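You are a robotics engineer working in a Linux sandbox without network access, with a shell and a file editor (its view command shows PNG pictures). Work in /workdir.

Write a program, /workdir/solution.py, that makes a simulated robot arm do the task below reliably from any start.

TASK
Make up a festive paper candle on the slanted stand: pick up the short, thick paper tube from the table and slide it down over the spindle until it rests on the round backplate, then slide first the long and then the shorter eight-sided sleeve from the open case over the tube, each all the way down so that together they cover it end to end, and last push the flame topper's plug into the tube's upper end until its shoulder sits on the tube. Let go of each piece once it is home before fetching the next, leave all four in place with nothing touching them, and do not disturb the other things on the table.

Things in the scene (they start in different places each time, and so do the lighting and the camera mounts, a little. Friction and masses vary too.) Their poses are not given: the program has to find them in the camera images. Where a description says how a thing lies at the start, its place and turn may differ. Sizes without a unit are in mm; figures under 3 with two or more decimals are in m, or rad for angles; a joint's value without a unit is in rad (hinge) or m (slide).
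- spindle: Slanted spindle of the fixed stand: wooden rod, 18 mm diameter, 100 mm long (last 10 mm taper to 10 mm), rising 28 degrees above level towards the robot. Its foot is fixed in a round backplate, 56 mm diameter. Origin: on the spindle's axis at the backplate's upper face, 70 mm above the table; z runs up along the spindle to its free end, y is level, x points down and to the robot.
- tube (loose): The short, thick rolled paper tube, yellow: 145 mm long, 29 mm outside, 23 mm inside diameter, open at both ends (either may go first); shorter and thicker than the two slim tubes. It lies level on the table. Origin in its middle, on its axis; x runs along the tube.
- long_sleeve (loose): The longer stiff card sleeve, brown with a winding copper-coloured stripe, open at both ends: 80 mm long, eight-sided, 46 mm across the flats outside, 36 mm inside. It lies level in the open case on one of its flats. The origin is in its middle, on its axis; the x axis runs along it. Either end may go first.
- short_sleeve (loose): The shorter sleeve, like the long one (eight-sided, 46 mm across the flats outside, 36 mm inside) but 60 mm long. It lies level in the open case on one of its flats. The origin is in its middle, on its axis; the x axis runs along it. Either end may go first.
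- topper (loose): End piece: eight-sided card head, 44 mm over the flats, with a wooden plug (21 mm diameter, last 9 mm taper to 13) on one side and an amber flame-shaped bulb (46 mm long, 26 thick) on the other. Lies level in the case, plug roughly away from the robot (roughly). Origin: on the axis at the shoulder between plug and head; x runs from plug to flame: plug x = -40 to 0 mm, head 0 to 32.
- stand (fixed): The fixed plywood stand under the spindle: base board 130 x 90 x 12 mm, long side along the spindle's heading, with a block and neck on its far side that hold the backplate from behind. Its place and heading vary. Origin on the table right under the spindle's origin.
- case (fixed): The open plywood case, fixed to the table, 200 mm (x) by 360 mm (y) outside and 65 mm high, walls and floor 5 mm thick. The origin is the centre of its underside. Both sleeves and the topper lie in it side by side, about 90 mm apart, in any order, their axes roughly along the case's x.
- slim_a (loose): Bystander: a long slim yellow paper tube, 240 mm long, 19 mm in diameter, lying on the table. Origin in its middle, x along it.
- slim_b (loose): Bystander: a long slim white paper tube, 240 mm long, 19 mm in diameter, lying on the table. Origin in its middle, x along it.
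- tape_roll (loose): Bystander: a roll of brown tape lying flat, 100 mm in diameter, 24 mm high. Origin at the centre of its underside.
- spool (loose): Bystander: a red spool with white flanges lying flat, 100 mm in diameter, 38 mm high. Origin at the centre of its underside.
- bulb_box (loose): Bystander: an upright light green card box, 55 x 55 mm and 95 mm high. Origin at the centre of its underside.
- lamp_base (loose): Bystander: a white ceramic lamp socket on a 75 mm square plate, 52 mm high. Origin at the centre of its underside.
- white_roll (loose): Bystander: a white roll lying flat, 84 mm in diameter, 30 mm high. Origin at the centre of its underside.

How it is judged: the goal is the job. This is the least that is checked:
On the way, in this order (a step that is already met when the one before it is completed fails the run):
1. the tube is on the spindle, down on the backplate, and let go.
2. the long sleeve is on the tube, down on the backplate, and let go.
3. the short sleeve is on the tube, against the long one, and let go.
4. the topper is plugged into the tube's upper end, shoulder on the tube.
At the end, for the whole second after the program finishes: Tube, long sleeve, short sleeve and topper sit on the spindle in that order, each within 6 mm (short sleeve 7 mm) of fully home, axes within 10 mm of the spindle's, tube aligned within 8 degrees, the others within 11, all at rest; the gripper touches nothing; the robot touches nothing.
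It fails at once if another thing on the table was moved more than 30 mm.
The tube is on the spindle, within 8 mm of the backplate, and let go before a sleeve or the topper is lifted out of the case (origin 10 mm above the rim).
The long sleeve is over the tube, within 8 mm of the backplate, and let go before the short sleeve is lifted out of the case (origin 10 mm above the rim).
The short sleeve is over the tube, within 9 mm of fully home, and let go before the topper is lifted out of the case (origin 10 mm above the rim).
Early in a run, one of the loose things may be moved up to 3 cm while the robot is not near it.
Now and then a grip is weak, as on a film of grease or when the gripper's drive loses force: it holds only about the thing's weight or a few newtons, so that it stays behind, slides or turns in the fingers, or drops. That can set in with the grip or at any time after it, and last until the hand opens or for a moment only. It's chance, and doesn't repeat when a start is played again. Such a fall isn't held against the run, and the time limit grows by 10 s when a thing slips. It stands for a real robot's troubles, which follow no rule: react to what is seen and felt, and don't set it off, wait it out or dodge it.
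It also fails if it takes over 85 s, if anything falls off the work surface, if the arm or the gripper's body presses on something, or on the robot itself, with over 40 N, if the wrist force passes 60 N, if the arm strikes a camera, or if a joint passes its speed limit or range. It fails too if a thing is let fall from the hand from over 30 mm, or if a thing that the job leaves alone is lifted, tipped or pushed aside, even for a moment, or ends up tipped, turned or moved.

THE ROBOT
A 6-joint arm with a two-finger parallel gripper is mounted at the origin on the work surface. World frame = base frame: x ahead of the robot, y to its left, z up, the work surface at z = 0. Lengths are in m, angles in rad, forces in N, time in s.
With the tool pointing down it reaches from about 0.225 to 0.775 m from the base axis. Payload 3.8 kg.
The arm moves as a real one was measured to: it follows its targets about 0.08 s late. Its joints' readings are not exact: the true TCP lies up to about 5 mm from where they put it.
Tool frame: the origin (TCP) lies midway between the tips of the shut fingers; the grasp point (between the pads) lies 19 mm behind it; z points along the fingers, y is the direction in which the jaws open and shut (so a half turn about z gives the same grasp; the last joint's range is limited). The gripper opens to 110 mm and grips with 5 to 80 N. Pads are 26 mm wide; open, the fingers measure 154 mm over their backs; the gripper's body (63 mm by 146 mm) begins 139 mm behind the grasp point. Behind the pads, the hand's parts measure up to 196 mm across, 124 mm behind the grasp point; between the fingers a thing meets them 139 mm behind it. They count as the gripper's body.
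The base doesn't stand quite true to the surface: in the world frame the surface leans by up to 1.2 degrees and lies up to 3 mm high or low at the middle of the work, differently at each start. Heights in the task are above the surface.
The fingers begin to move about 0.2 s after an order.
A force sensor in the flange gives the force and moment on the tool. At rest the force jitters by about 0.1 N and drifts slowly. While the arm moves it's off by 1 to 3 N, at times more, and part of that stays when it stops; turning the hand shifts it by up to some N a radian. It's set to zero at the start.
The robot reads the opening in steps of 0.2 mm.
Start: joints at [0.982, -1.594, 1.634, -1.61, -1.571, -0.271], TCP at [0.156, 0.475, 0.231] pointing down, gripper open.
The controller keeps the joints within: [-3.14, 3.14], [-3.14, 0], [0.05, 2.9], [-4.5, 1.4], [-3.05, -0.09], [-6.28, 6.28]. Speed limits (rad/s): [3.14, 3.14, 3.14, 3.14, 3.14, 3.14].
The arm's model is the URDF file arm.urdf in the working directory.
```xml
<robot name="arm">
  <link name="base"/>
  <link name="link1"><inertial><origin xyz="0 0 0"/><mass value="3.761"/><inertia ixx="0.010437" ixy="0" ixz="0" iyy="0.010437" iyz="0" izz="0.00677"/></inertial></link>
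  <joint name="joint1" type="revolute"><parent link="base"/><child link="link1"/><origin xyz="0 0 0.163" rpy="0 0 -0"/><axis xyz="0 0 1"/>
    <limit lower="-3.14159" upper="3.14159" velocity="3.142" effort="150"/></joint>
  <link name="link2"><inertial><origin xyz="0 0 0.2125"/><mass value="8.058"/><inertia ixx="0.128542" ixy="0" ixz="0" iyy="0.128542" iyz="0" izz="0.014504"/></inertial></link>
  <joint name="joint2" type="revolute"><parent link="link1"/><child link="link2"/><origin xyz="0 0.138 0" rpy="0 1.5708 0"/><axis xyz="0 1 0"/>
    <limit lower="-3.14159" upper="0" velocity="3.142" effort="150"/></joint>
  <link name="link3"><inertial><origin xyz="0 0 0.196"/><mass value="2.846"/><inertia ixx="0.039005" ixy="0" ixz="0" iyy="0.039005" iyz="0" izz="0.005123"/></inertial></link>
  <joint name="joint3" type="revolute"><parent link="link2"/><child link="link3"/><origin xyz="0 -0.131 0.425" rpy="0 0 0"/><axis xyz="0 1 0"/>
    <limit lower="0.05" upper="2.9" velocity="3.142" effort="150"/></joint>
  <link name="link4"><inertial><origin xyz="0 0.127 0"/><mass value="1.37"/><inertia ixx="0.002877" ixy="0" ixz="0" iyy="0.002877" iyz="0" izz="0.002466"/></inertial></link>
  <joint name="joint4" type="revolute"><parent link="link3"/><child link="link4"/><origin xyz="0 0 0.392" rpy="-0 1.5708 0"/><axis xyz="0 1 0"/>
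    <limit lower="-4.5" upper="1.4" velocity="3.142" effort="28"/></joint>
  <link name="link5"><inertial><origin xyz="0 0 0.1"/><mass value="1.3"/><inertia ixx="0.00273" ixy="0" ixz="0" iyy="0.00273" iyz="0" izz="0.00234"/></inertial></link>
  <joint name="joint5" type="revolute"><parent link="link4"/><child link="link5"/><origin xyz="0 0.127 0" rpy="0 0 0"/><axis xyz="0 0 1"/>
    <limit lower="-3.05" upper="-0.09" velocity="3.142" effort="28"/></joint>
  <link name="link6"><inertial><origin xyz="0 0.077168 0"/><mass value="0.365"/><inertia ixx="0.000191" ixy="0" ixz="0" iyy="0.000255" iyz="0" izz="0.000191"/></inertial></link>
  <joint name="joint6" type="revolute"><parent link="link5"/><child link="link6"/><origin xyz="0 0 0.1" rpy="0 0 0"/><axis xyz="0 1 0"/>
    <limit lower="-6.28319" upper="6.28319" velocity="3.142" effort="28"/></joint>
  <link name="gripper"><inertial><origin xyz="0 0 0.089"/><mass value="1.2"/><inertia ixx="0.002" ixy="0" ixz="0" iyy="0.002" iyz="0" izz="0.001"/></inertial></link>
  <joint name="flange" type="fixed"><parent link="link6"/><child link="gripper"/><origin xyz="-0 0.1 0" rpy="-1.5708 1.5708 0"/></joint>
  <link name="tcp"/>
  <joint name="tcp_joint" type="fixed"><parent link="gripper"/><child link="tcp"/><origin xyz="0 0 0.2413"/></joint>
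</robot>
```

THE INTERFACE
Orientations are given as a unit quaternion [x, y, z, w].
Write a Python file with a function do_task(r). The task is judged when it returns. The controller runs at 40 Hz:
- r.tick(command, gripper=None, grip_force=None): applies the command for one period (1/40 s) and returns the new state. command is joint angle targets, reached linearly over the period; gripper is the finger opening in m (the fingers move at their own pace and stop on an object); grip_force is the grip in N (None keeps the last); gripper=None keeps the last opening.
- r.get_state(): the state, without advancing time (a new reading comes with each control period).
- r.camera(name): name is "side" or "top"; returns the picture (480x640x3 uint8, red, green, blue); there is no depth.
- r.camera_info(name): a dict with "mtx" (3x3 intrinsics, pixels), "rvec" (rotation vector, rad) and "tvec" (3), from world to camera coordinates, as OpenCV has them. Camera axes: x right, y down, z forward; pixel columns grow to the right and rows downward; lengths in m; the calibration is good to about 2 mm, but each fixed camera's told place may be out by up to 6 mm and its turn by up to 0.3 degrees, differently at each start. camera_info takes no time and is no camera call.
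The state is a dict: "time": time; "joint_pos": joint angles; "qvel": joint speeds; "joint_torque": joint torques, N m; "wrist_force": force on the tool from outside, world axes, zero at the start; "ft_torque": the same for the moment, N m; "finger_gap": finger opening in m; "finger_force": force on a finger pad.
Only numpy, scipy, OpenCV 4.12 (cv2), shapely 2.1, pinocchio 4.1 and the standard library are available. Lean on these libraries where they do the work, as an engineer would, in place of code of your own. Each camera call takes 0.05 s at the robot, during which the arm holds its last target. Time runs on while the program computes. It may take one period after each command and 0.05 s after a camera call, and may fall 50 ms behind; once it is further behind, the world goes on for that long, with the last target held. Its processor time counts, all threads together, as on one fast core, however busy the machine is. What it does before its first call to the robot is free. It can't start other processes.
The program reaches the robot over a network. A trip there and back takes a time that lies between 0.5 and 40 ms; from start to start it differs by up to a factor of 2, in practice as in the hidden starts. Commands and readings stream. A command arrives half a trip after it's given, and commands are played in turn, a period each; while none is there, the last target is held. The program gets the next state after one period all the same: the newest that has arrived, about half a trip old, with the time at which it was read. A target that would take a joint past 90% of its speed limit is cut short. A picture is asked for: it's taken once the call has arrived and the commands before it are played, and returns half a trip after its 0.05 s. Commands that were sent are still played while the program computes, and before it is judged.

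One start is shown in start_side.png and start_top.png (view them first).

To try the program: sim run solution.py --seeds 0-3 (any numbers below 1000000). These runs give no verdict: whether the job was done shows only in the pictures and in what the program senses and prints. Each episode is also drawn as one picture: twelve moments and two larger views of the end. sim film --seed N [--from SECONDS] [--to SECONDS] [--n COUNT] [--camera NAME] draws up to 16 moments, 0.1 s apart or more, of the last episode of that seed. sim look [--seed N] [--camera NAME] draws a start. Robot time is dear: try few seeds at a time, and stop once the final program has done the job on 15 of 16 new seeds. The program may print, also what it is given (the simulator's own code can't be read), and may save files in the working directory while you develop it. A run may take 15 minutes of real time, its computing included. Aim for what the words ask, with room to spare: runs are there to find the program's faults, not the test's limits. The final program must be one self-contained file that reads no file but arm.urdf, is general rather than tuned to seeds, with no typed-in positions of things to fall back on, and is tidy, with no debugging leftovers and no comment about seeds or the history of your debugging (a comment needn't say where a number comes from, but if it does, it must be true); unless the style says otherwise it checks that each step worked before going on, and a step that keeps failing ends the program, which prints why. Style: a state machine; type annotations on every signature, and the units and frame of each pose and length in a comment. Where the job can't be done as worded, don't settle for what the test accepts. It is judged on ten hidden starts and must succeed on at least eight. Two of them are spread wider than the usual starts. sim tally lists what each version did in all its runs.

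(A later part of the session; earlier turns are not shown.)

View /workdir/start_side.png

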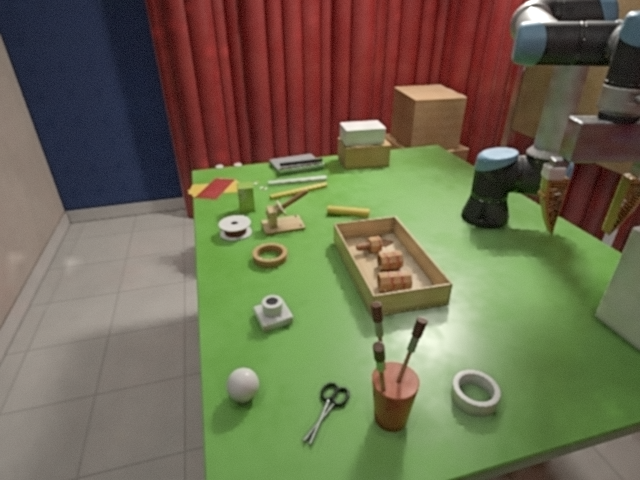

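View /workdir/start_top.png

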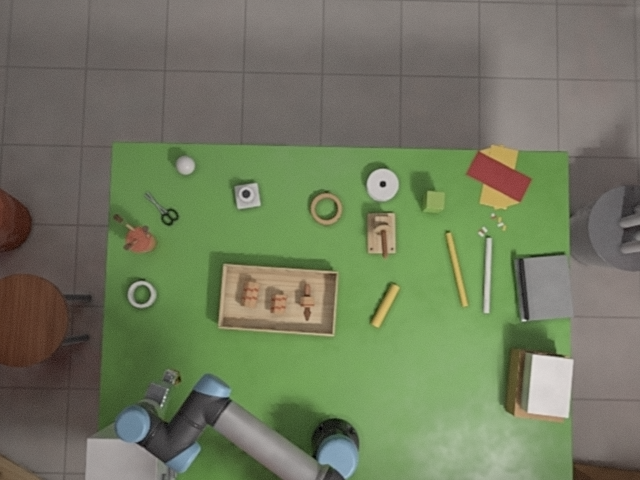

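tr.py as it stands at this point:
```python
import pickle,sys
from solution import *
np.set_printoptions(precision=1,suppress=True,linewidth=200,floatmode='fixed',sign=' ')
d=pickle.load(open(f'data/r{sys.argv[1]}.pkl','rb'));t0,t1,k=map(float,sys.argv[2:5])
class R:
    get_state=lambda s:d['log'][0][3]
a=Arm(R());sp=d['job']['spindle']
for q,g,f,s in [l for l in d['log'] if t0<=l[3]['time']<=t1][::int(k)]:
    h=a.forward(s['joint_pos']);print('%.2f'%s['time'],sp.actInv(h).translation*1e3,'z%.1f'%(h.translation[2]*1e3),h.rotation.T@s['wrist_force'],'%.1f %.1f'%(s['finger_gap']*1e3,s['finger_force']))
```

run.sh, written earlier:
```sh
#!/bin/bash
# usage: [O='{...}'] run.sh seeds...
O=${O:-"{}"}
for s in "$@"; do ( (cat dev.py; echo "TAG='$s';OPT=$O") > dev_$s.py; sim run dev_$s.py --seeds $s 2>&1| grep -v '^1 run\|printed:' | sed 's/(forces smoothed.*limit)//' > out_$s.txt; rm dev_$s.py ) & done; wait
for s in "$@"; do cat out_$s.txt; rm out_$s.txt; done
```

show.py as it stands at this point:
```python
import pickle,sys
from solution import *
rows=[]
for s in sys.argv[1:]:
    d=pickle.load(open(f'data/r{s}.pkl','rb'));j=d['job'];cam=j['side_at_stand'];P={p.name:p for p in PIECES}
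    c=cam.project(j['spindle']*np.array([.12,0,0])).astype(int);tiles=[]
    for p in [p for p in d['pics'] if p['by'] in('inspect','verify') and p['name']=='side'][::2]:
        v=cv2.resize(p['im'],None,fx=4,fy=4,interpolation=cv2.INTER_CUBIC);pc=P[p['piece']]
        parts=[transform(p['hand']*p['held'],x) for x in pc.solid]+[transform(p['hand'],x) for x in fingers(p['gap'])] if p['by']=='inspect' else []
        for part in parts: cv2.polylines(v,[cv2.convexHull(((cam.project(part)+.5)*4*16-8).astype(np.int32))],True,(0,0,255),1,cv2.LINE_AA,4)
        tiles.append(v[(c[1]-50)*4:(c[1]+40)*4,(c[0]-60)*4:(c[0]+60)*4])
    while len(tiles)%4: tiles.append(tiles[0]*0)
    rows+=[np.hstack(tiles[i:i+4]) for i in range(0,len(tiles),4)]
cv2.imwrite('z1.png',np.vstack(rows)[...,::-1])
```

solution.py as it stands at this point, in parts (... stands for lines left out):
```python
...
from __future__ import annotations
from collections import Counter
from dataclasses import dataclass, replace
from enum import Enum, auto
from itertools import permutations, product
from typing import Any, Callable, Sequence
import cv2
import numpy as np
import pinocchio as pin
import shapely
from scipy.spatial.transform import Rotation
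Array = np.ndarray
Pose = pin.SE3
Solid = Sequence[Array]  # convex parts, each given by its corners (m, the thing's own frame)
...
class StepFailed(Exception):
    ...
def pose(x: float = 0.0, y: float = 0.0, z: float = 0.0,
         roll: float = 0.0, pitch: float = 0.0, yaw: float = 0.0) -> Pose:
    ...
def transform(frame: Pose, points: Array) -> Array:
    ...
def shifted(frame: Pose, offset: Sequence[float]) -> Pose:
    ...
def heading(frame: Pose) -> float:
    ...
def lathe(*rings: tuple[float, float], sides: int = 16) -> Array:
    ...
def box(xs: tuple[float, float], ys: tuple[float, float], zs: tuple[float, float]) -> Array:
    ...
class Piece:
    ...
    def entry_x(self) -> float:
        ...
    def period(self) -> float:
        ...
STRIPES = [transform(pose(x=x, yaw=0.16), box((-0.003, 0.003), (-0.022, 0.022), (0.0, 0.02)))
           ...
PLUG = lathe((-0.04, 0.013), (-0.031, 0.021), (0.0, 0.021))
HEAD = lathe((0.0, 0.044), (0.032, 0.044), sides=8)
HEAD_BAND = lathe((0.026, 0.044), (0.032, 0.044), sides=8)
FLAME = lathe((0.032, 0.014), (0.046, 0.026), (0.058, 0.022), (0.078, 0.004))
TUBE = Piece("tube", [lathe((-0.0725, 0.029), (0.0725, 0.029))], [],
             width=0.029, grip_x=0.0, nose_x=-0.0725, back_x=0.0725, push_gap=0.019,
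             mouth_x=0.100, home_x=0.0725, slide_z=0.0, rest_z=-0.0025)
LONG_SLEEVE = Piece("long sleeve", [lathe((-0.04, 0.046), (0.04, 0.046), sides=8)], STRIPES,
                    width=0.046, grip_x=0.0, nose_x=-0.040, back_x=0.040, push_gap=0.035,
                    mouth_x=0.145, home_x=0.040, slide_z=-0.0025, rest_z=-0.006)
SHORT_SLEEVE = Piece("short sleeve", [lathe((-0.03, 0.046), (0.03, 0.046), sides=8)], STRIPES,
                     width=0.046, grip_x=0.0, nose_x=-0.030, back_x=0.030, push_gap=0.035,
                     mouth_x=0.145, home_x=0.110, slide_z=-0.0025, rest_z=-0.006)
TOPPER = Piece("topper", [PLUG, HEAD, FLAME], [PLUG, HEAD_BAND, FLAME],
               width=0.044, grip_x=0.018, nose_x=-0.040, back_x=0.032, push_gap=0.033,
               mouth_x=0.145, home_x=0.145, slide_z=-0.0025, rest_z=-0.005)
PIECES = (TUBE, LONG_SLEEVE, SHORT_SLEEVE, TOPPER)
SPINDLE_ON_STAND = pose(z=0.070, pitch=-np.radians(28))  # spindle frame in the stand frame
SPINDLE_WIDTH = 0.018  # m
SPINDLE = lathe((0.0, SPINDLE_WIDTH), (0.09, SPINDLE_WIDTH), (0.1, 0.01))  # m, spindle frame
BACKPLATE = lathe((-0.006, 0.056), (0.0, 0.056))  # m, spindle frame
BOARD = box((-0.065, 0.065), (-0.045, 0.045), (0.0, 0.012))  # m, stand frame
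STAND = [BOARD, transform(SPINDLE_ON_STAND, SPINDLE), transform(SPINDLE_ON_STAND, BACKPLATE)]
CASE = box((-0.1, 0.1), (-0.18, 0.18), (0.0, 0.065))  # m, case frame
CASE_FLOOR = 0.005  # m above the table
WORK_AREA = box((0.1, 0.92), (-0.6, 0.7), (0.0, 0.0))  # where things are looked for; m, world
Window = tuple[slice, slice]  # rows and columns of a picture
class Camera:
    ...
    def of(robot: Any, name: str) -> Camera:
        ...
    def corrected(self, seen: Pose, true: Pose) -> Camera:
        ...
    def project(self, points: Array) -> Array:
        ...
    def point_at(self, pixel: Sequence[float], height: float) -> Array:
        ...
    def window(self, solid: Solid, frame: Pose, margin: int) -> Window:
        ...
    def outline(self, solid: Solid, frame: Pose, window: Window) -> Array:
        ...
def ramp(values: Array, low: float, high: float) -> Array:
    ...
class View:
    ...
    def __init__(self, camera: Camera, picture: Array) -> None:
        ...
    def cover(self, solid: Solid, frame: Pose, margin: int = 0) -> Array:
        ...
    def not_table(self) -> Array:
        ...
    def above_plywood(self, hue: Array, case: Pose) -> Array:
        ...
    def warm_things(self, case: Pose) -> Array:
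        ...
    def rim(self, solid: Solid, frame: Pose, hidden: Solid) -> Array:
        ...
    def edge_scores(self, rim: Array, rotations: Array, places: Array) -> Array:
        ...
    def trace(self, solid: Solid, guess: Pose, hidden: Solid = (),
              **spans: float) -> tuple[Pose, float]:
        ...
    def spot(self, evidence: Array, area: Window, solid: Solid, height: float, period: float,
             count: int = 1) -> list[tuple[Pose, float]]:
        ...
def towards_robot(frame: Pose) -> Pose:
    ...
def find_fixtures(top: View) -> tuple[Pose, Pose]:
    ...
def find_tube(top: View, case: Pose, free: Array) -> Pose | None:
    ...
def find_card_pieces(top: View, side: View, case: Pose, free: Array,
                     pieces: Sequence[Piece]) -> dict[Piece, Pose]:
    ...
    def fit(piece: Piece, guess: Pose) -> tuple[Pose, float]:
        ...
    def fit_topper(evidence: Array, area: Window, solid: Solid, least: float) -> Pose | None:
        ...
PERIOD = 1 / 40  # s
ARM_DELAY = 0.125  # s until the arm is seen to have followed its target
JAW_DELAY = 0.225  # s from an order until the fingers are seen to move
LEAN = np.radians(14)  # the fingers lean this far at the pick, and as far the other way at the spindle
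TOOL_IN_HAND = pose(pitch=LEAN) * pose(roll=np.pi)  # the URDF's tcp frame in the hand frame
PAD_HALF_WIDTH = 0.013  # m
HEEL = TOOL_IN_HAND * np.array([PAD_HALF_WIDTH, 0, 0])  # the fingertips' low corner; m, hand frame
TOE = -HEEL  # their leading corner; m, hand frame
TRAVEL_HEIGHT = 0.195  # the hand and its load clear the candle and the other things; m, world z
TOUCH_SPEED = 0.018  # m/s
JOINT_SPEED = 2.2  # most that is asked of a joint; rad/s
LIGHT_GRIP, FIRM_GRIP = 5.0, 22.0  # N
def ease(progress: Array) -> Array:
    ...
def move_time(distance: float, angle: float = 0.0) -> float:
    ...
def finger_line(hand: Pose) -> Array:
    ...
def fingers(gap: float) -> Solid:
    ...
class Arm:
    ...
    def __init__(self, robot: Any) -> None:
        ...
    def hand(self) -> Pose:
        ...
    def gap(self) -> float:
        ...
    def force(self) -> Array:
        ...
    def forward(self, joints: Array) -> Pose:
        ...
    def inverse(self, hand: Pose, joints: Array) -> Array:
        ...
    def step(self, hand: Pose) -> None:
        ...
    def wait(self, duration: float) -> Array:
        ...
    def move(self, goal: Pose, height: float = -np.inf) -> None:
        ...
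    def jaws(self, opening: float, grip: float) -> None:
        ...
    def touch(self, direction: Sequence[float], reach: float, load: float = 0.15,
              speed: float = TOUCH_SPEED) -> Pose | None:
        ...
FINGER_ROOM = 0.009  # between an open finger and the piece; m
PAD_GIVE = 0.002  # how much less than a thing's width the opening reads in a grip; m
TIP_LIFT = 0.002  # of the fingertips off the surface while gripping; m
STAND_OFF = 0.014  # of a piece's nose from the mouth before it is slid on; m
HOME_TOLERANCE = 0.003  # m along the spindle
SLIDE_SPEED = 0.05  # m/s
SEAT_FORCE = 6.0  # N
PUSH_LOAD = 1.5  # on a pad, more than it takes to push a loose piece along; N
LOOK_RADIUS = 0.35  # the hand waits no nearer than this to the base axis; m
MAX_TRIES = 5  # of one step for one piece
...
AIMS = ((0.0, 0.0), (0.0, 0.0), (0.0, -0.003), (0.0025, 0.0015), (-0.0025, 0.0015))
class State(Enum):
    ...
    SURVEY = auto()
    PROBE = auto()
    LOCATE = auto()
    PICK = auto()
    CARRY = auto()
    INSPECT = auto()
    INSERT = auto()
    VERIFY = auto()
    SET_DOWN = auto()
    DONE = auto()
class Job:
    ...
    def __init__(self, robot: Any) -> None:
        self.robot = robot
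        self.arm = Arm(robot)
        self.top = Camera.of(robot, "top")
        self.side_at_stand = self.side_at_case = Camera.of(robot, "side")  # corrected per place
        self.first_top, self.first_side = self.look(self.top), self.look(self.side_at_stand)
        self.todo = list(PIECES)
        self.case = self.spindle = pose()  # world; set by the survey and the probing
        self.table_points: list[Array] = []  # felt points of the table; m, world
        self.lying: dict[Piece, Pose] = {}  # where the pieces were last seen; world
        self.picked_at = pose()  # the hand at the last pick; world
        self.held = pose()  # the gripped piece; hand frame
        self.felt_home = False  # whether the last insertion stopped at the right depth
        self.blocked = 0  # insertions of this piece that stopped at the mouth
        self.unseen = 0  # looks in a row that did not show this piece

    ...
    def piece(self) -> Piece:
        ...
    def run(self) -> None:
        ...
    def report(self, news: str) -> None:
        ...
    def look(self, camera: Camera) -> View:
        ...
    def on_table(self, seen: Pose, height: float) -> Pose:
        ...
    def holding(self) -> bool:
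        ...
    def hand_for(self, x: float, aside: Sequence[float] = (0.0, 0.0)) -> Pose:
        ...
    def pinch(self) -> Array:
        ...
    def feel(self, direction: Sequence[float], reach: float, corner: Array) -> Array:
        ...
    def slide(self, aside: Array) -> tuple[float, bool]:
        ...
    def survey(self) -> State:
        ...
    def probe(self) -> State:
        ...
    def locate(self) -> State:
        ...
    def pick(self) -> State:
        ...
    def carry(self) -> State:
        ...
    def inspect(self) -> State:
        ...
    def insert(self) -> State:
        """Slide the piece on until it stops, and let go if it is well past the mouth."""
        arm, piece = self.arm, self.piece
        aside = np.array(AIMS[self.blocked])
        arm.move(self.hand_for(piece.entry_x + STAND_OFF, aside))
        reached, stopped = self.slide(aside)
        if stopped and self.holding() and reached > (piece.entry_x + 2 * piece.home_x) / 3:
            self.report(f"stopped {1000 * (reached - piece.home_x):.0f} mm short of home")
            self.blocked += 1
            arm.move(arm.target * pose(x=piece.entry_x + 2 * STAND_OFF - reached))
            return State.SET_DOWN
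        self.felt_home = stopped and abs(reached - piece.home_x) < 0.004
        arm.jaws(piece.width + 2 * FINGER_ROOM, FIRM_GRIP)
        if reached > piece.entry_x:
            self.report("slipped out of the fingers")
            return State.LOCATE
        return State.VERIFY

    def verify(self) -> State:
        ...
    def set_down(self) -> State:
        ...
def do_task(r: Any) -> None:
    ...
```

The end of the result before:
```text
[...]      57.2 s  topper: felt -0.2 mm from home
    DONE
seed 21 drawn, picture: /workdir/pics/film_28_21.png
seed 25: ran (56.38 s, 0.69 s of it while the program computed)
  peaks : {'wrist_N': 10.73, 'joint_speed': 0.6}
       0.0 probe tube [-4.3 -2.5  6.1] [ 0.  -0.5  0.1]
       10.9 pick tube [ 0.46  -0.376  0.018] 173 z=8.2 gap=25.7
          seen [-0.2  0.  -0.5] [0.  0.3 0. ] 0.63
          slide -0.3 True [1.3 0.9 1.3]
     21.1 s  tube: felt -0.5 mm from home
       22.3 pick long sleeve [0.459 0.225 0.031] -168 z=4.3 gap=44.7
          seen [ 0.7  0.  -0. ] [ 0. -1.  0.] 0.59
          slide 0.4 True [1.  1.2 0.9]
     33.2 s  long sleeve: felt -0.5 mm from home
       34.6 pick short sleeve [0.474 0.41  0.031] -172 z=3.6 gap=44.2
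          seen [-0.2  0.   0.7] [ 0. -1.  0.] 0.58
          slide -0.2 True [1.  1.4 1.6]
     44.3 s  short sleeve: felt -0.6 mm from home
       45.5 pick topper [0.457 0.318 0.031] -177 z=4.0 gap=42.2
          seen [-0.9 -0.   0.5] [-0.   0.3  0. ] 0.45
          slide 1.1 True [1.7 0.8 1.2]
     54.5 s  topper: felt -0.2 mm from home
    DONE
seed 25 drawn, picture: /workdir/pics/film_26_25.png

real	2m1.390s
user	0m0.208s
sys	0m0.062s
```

```bash
cd /workdir; cat > t4.py <<'E'
from solution import *
import pickle
class R:
    def __init__(s,d):s.d=d
    def camera_info(s,n):return s.d['info'][n]
for s in (0,13,3,11,22,27,7,10,21,25):
    d=pickle.load(open(f'data/r{s}.pkl','rb'));j=d['job'];cam=Camera.of(R(d),'side');sp=j['spindle'];st=sp*SPINDLE_ON_STAND.inverse()
    g=lambda by:[p for p in d['pics'] if p['name']=='side' and p['by']==by][:2]
    V=lambda by:View(cam,np.mean([p['im'] for p in g(by)],0))
    v=V('init');hid=[transform(j['case'],CASE)];o=[]
    def add(f,ref,pt):o.append(f'{(cam.project(f[0]*np.array(pt))-cam.project(ref*np.array(pt))).round(1)} {f[1]:.2f}')
    add(v.trace(STAND,st,x=.024,z=.024),st,[0,0,.07])
    add(v.trace(STAND,st,hid,x=.024,z=.024),st,[0,0,.07])
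    add(v.trace([SPINDLE],sp,hid,x=.024,z=.024),sp,[.05,0,0])
    h=sp*pose(x=.0725,z=-.0025);add(V('locate').trace(TUBE.solid,h,x=.024,z=.024),h,[0.,0,0])
    p=g('inspect')[0];h=p['hand']*p['held'];add(V('inspect').trace(TUBE.solid,h,[transform(p['hand'],f) for f in fingers(p['gap'])],x=.024,z=.024),h,[0.,0,0])
    print(s,' | '.join(o))
E
python3 t4.py
python3 - <<'E'
s=open('solution.py').read()
s=s.replace("self.felt_home = stopped and abs(reached - piece.home_x) < 0.004","self.felt_home = self.holding()").replace("felt_home","near_home").replace("whether the last insertion stopped at the right depth","whether the piece was still in the fingers when it was let go")
open('solution.py','w').write(s)
E
(O="{('carry','tube'):(1.0,.4,.003),('carry','short sleeve'):(.3,.4,.003)}" ./run.sh 5 > o1.txt &
O="{('carry','long sleeve'):(1.4,.4,.003),('carry','topper'):(.3,.4,.003)}" ./run.sh 6 > o2.txt &
O="{('carry','short sleeve'):(.7,.4,.003),('carry','topper'):(1.4,.4,.003)}" ./run.sh 9 > o3.txt &
O="{('insert','tube'):(2.3,3,.003),('insert','long sleeve'):(2.5,1.5,.003),('insert','topper'):(1.8,.5,.003)}" ./run.sh 12 > o4.txt & wait); cat o?.txt
```

```text
0 [0.8 1.9] 0.53 | [0.8 1.9] 0.53 | [0.1 2.1] 0.63 | [0.3 1.7] 0.63 | [-1.   2.4] 0.62
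13 [-0.1 -1.6] 0.43 | [ 0.1 -1.2] 0.52 | [-0.1 -1. ] 0.73 | [-1.9 -0.8] 0.64 | [-1.1 -1.1] 0.67
3 [ 1.1 -0.6] 0.50 | [ 1.1 -0.6] 0.50 | [ 1.1 -1.2] 0.66 | [-0.  -0.9] 0.65 | [ 0.7 -0.8] 0.63
11 [-0.8 -0.3] 0.45 | [-0.8 -0.3] 0.45 | [-3.9  1.4] 0.49 | [-3.9  0.9] 0.49 | [-2.6  0.3] 0.50
22 [1.3 0.7] 0.35 | [1.  0.5] 0.43 | [ 0.8 -0.2] 0.67 | [ 0.7 -0.5] 0.64 | [-0.6 -0. ] 0.52
27 [2.1 0.9] 0.50 | [2.1 0.9] 0.50 | [1.5 1. ] 0.71 | [1.  0.8] 0.65 | [1.2 1.3] 0.64
7 [-0.5  1.5] 0.51 | [-0.5  1.5] 0.51 | [-0.8  0.8] 0.68 | [-1.1  0.8] 0.64 | [-1.1  0.9] 0.63
10 [0.9 2.4] 0.51 | [0.9 2.4] 0.51 | [0.4 2.3] 0.67 | [0.8 1.5] 0.60 | [0.4 2.2] 0.61
21 [4.4 2.9] 0.28 | [4.4 2.9] 0.40 | [1.  2.2] 0.55 | [0.4 1.7] 0.67 | [1.  1.8] 0.65
25 [1.6 0.6] 0.50 | [1.6 0.6] 0.50 | [0.8 0.8] 0.63 | [1.6 0.2] 0.63 | [1.6 0.7] 0.63
seed 5: ran (72.32 s, 1.3 s of it while the program computed)
  peaks : {'wrist_N': 48.63, 'joint_speed': 0.66}
       0.0 probe tube [-2.2  0.4  2.6] [-0.   0.7  0.4]
       10.6 pick tube [ 0.42  -0.207  0.016] 175 z=-3.7 gap=25.7
     14.9 s  tube: slipped out of the fingers
       13.3 carry tube WEAK 0.0
       16.0 pick tube [0.541 0.012 0.016] 160 z=0.1 gap=25.7
          seen [ 0.7 -0.   1.3] [ 0.  -0.7  0. ] 0.65
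          slide -0.2 True [1.4 1.  1.5]
     26.5 s  tube: felt -0.6 mm from home
       27.6 pick long sleeve [0.536 0.189 0.029] 178 z=3.4 gap=44.2
          seen [1.2 0.  0.7] [ 0.  -1.7  0. ] 0.56
          slide 0.8 True [0.9 1.2 1.2]
     38.6 s  long sleeve: felt -0.4 mm from home
       39.8 pick short sleeve [0.546 0.279 0.029] -173 z=5.1 gap=44.5
     44.1 s  short sleeve: slipped out of the fingers
       42.5 carry short sleeve WEAK 0.0
     47.3 s  short sleeve: the grip missed
       45.1 pick short sleeve [0.501 0.149 0.029] 167 z=37.7 gap=63.7 F=51
       48.8 pick short sleeve [0.504 0.151 0.029] 163 z=24.4 gap=43.7
          seen [ 2.6 -0.  -5.9] [ 0.  -5.6  0. ] 0.23
          seen [  1.2   0.  -15.9] [ 0.  -0.5  0. ] 0.53
     52.4 s  short sleeve: has shifted in the fingers
       52.4 set_down short sleeve 
       56.5 pick short sleeve [0.505 0.152 0.029] 161 z=23.8 gap=43.7
          seen [ 3.9 -0.  -5.9] [ 0.  -5.6  0. ] 0.26
          seen [  2.3   0.  -15.9] [ 0.  -0.2  0. ] 0.55
     60.0 s  short sleeve: has shifted in the fingers
       60.0 set_down short sleeve 
       64.2 pick short sleeve [0.505 0.152 0.029] 163 z=23.0 gap=43.7
          seen [ 2.9 -0.  -6. ] [ 0.  -5.6  0. ] 0.28
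          seen [  2.5   0.  -15.9] [0.  1.7 0. ] 0.55
     67.9 s  short sleeve: has shifted in the fingers
       67.9 set_down short sleeve 
    Stopped: the short sleeve is not home after 5 tries at LOCATE
seed 5 drawn, picture: /workdir/pics/film_32_5.png
seed 6: ran (69.81 s, 1.8 s of it while the program computed)
  peaks : {'wrist_N': 47.05, 'joint_speed': 0.68}
       0.0 probe tube [ 1.6 -3.1  4.8] [ 0.  -0.3 -0. ]
       10.5 pick tube [ 0.607 -0.253  0.019] -155 z=4.5 gap=25.7
          seen [ 0.2  0.  -0.7] [0. 0. 0.] 0.65
          slide 0.9 True [0.9 1.  1.8]
     21.0 s  tube: felt -0.5 mm from home
       22.0 pick long sleeve [0.531 0.299 0.033] -178 z=7.1 gap=44.2
          seen [-0.8  0.  -1.5] [ 0.  -0.3  0. ] 0.47
          slide 159.0 False [0.1 0.  0.1]
     27.2 s  long sleeve: slipped out of the fingers
       26.2 insert long sleeve WEAK 0.0
       28.1 pick long sleeve [0.455 0.029 0.033] 179 z=6.2 gap=44.2
          seen [-1.5 -0.  -0.5] [0. 1. 0.] 0.64
          slide 2.7 True [1.2 1.  1.7]
     39.4 s  long sleeve: felt -0.4 mm from home
       40.6 pick short sleeve [0.564 0.384 0.033] 180 z=7.3 gap=44.3
          seen [-0.   0.  -0.2] [-0.   0.7  0. ] 0.62
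          slide 1.3 True [1.4 0.9 1.4]
     50.2 s  short sleeve: felt -0.5 mm from home
       51.2 pick topper [0.547 0.202 0.033] 174 z=6.5 gap=42.0
     55.2 s  topper: slipped out of the fingers
       53.8 carry topper WEAK 0.0
     57.9 s  topper: the grip missed
       56.0 pick topper [0.511 0.156 0.033] -166 z=31.1 gap=61.8 F=45
     61.2 s  topper: the grip missed
       59.3 pick topper [0.511 0.156 0.033] -165 z=38.1 gap=61.9 F=46
     64.5 s  topper: the grip missed
       62.6 pick topper [0.511 0.156 0.033] -165 z=42.5 gap=61.8 F=50
     68.0 s  topper: the grip missed
       66.0 pick topper [0.511 0.156 0.033] -166 z=46.2 gap=61.8 F=49
    Stopped: the topper is not home after 5 tries at LOCATE
seed 6 drawn, picture: /workdir/pics/film_31_6.png
seed 9: stopped at 41.63 s: the force at the wrist passed 60 N (41.63 s, 1.46 s of it while the program computed)
  peaks : {'wrist_N': 60.21, 'joint_speed': 0.62}
       0.0 probe tube [ 7.4  0.1 -1.4] [-0.  -0.5  0. ]
       9.8 pick tube [ 0.615 -0.209  0.017] -163 z=4.6 gap=25.7
          seen [-0.9 -0.   3.2] [ 0. -0.  0.] 0.65
          slide 1.1 True [1.3 1.3 0.9]
     20.0 s  tube: felt -0.6 mm from home
       21.1 pick long sleeve [0.57  0.406 0.03 ] -178 z=0.8 gap=45.3
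          seen [1.3 0.  2.7] [0.  2.5 0. ] 0.61
          slide 0.0 True [1.5 1.1 1.5]
     32.6 s  long sleeve: felt -0.7 mm from home
       33.8 pick short sleeve [0.547 0.311 0.03 ] -169 z=1.3 gap=44.2
     38.2 s  short sleeve: slipped out of the fingers
       36.5 carry short sleeve WEAK 0.0
seed 9 drawn, picture: /workdir/pics/film_29_9.png
seed 12: ran (64.13 s, 1.13 s of it while the program computed)
  peaks : {'wrist_N': 11.67, 'joint_speed': 0.66}
       0.0 probe tube [4.  4.6 6.8] [-0.   1.5  0.3]
       10.3 pick tube [ 0.567 -0.197  0.022] 165 z=5.7 gap=25.7
          seen [-2.2 -0.   1.5] [ 0.  -0.3  0. ] 0.58
          slide 41.1 False [0.9 0.9 1.6]
     18.7 s  tube: felt +108.0 mm from home
     19.5 s  tube: felt +108.0 mm from home
     24.0 s  tube: felt -0.3 mm from home
       25.2 pick long sleeve [0.542 0.14  0.036] 179 z=2.0 gap=44.5
          seen [-2.   0.  -0.2] [ 0.  -1.3  0. ] 0.5
          slide 77.4 False [1.3 1.4 1.1]
     34.0 s  long sleeve: felt +153.0 mm from home
     39.9 s  long sleeve: felt -0.3 mm from home
       41.2 pick short sleeve [0.515 0.227 0.036] 177 z=0.7 gap=44.3
          seen [-1.3 -0.   0. ] [ 0.  -0.7  0. ] 0.48
          slide 2.8 True [1.  1.2 1. ]
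     50.9 s  short sleeve: felt -0.3 mm from home
       52.1 pick topper [0.548 0.322 0.036] 173 z=0.4 gap=42.0
          seen [-0.2  0.  -2.5] [-0.  0.  0.] 0.37
          seen [-0.2  0.  -2.5] [-0.  0.  0.] 0.37
          slide 12.4 False [1.5 1.4 1.1]
     62.2 s  topper: felt -0.1 mm from home
    DONE
seed 12 drawn, picture: /workdir/pics/film_30_12.png
```

```bash
cd /workdir; cat > show2.py <<'E'
import pickle,sys
from solution import *
tiles=[]
for a in sys.argv[1:]:
    s,t=a.split(':');d=pickle.load(open(f'data/r{s}.pkl','rb'))
    for n,w in (('top',np.s_[210:350,220:420]),('side',np.s_[180:320,260:460])):
        p=min([p for p in d['pics'] if p['name']==n and 't' in p],key=lambda p:abs(p['t']-float(t)))
        tiles.append(cv2.resize(p['im'][w],None,fx=2.4,fy=2.4,interpolation=cv2.INTER_CUBIC))
while len(tiles)%4: tiles.append(tiles[0]*0)
cv2.imwrite('z1.png',np.vstack([np.hstack(tiles[i:i+4]) for i in range(0,len(tiles),4)])[...,::-1])
E
ls data/r9.pkl; python3 show2.py 5:16 5:45 5:48.8 6:28 6:56 9:39 || python3 show2.py 5:16 5:45 5:48.8 6:28 6:56; python3 tr.py 10 37.1 39.5 6
```

View /workdir/z1.png

View /workdir/pics/film_29_9.png

```text
37.12 [  40.8 -453.3  -85.6] z17.5 [-1.2  2.6  0.0] 44.5 22.4
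37.27 [  40.8 -453.2  -85.6] z17.5 [-2.0 -1.3 -0.2] 44.2 22.0
37.42 [  48.1 -451.6  -78.5] z27.3 [-2.2 -1.2 -4.2] 45.2 9.2
37.57 [  79.4 -446.8  -42.5] z73.9 [-2.8 -0.0 -1.7] 44.2 22.0
37.72 [ 123.8 -439.8    9.3] z140.6 [-2.4 -2.4  0.9] 44.2 22.0
37.87 [ 156.1 -417.6   43.7] z186.3 [-1.3 -4.0  1.5] 44.2 22.0
38.02 [ 167.2 -358.4   47.8] z195.2 [-2.1 -5.1 -2.3] 44.2 22.0
38.17 [ 174.7 -264.1   43.5] z194.9 [-0.7 -0.9  1.4] 44.2 22.0
38.32 [ 183.4 -157.3   38.9] z195.0 [-2.0 -0.4  0.2] 44.2 22.0
38.47 [191.2 -66.9  34.6] z194.9 [-0.1  0.4  0.6] 44.2 22.0
38.62 [195.2 -14.1  30.3] z193.1 [-1.6  1.5  3.5] 44.2 22.0
38.77 [190.1  -0.1   4.2] z167.7 [-1.8 -0.9 -0.2] 44.2 22.0
38.92 [185.3  -0.1 -19.5] z144.5 [-1.5 -2.1 -1.8] 44.2 22.0
39.25 [184.5  -0.0 -20.4] z143.4 [-1.0 -1.8  0.2] 44.2 22.0
39.40 [184.6  -0.0 -20.4] z143.4 [-0.9 -2.0  0.2] 44.2 22.0
ls: cannot access 'data/r9.pkl': No such file or directory
Traceback (most recent call last):
  File "/workdir/show2.py", line 5, in <module>
    s,t=a.split(':');d=pickle.load(open(f'data/r{s}.pkl','rb'))
                                   ~~~~^^^^^^^^^^^^^^^^^^^^^^^
FileNotFoundError: [Errno 2] No such file or directory: 'data/r9.pkl'
```

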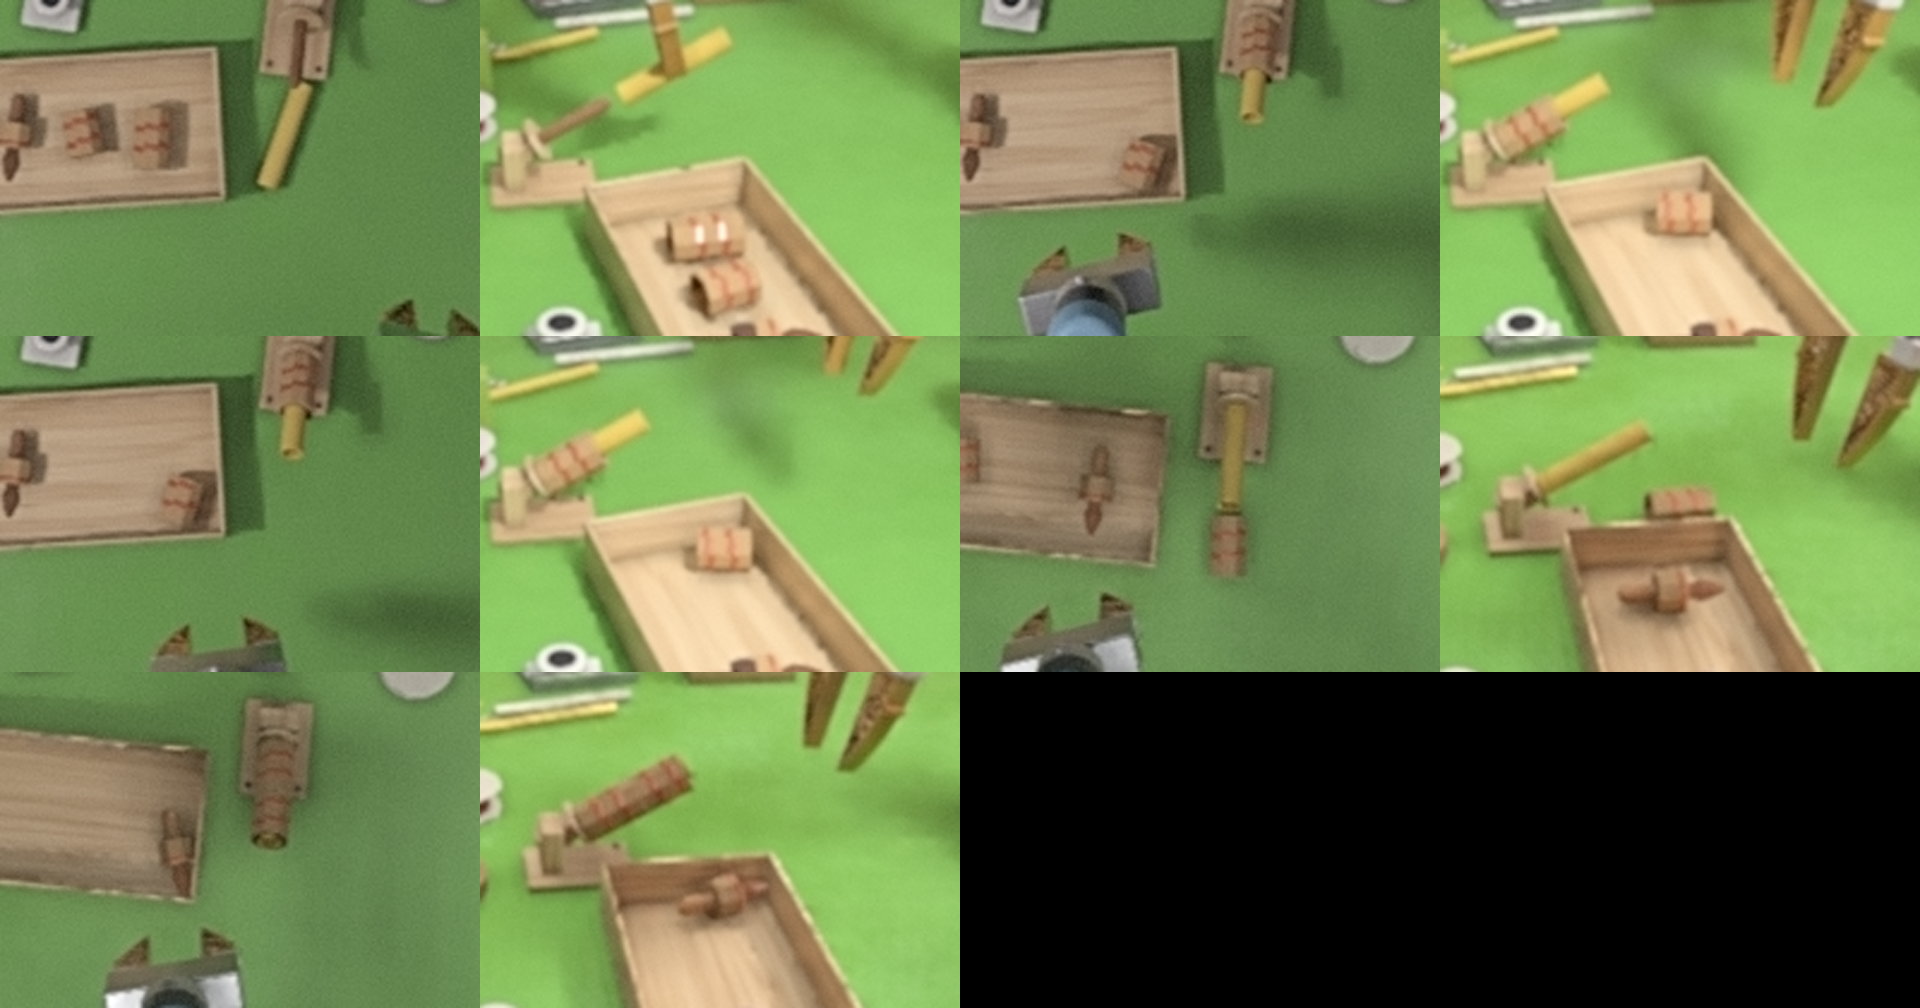

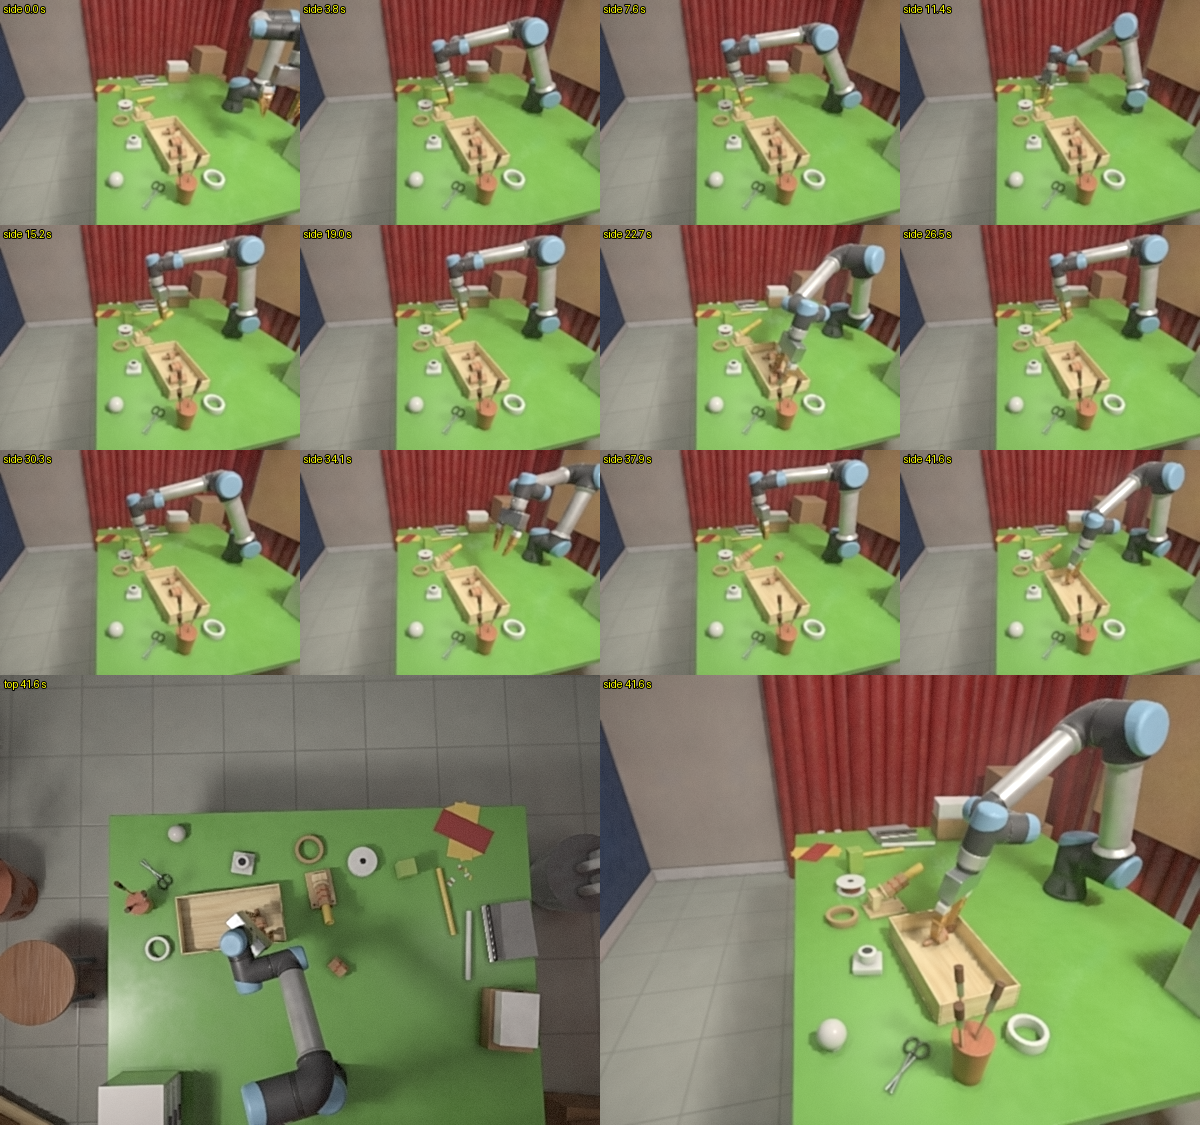

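```bash
cd /workdir; cat > t5.py <<'E'
from solution import *
import pickle
for s,ts in ((5,(45.2,48.9,56.6)),(6,(56.1,59.4))):
    d=pickle.load(open(f'data/r{s}.pkl','rb'))
    class R:
        get_state=lambda s:d['log'][0][3]
    a=Arm(R());c=d['job']['case']
    rim=np.array(shapely.box(-.095,-.175,.095,.175).exterior.segmentize(.001).coords);rim=transform(c,np.c_[rim,np.full(len(rim),.065)])
    for t in ts:
        L=[l[3] for l in d['log'] if l[3]['time']>t];f0=L[0]['wrist_force']
        st=next(x for x in L if x['finger_force']>.3 or np.linalg.norm(x['wrist_force']-f0)>9)
        p=transform((a.forward(st['joint_pos'])*TOOL_IN_HAND).inverse(),rim);y=abs(p[:,1])-st['finger_gap']/2
        i=np.argmin(np.maximum(abs(p[:,0])-.013,y-.004+.28*p[:,2]));print(s,round(st['time'],2),(np.array([p[i,0],y[i],-p[i,2]])*1e3).round(1),round(st['finger_force'],1),(st['wrist_force']-f0).round())
tiles=[]
for s in (0,13,3,11,22,27,7,10,21,25,5,6,12,1,1):
    d=pickle.load(open(f'data/r{s}.pkl','rb'));T=[p for p in d['pics'] if p['name']=='top']
    r=[View(None,T[i]['im']).red for i in (0,2,4)]
    tiles.append((np.dstack([ramp(x,-.3,.35) for x in r])*255).astype(np.uint8)[150:370,120:510])
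cv2.imwrite('z1.png',np.vstack([np.hstack(tiles[i:i+3]) for i in range(0,15,3)])[...,::-1])
E
python3 t5.py; python3 tr.py 25 24.2 24.65 1
```

View /workdir/z1.png

```text
5 46.59 [-16.4  16.   29.6] 0.5 [ 2. -0. -1.]
5 50.44 [-16.3  17.3  34.6] 1.3 [1. 2. 1.]
5 58.14 [-16.8  17.7  35. ] 0.3 [1. 0. 1.]
6 57.23 [ 0.7 -6.7  2.9] 4.6 [-3.  2.  5.]
6 60.56 [ 0.4 -6.3  7.5] 12.3 [ -7. -26.  12.]
24.22 [ 191.1 -244.4 -173.8] z11.8 [ 0.5 -0.4  2.1] 64.1 0.6
24.24 [ 190.9 -244.5 -174.1] z11.4 [ 0.5 -0.5  3.1] 64.1 1.3
24.27 [ 190.9 -244.4 -174.2] z11.3 [ 0.8 -0.1  2.4] 64.1 1.5
24.29 [ 191.0 -244.4 -173.9] z11.7 [ 1.0 -0.7  3.0] 64.1 0.8
24.32 [ 191.2 -244.5 -173.6] z12.0 [ 0.5 -0.4  1.5] 64.1 0.4
24.34 [ 191.5 -244.4 -173.2] z12.5 [ 1.1 -0.7 -0.2] 64.1 0.1
24.37 [ 191.8 -244.4 -172.6] z13.2 [ 0.6 -0.9  1.1] 64.1 0.0
24.39 [ 192.0 -244.5 -172.0] z13.8 [ 0.9 -0.6  1.1] 64.1 0.0
24.42 [ 192.1 -244.5 -171.6] z14.2 [ 0.5 -1.0  1.0] 64.1 0.0
24.44 [ 192.2 -244.5 -171.5] z14.3 [ 0.6 -1.0  0.7] 64.1 0.0
24.47 [ 192.3 -244.5 -171.4] z14.4 [ 0.5 -0.9  0.6] 64.1 0.0
24.49 [ 192.3 -244.5 -171.4] z14.4 [ 0.3 -0.5  0.4] 64.1 0.0
24.52 [ 192.3 -244.5 -171.4] z14.4 [ 0.1 -0.5  0.1] 64.1 0.0
24.54 [ 192.3 -244.5 -171.5] z14.4 [ 0.1 -0.6  0.4] 60.9 0.0
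24.57 [ 192.3 -244.5 -171.5] z14.4 [ 0.4 -0.6  0.1] 54.9 0.0
24.59 [ 192.3 -244.5 -171.5] z14.4 [ 0.1 -0.7  0.3] 47.0 0.1
24.62 [ 192.3 -244.5 -171.5] z14.4 [ 0.1 -0.8  0.2] 44.7 21.8
24.64 [ 192.3 -244.5 -171.5] z14.4 [ 0.1 -0.8  0.3] 44.7 21.8
```

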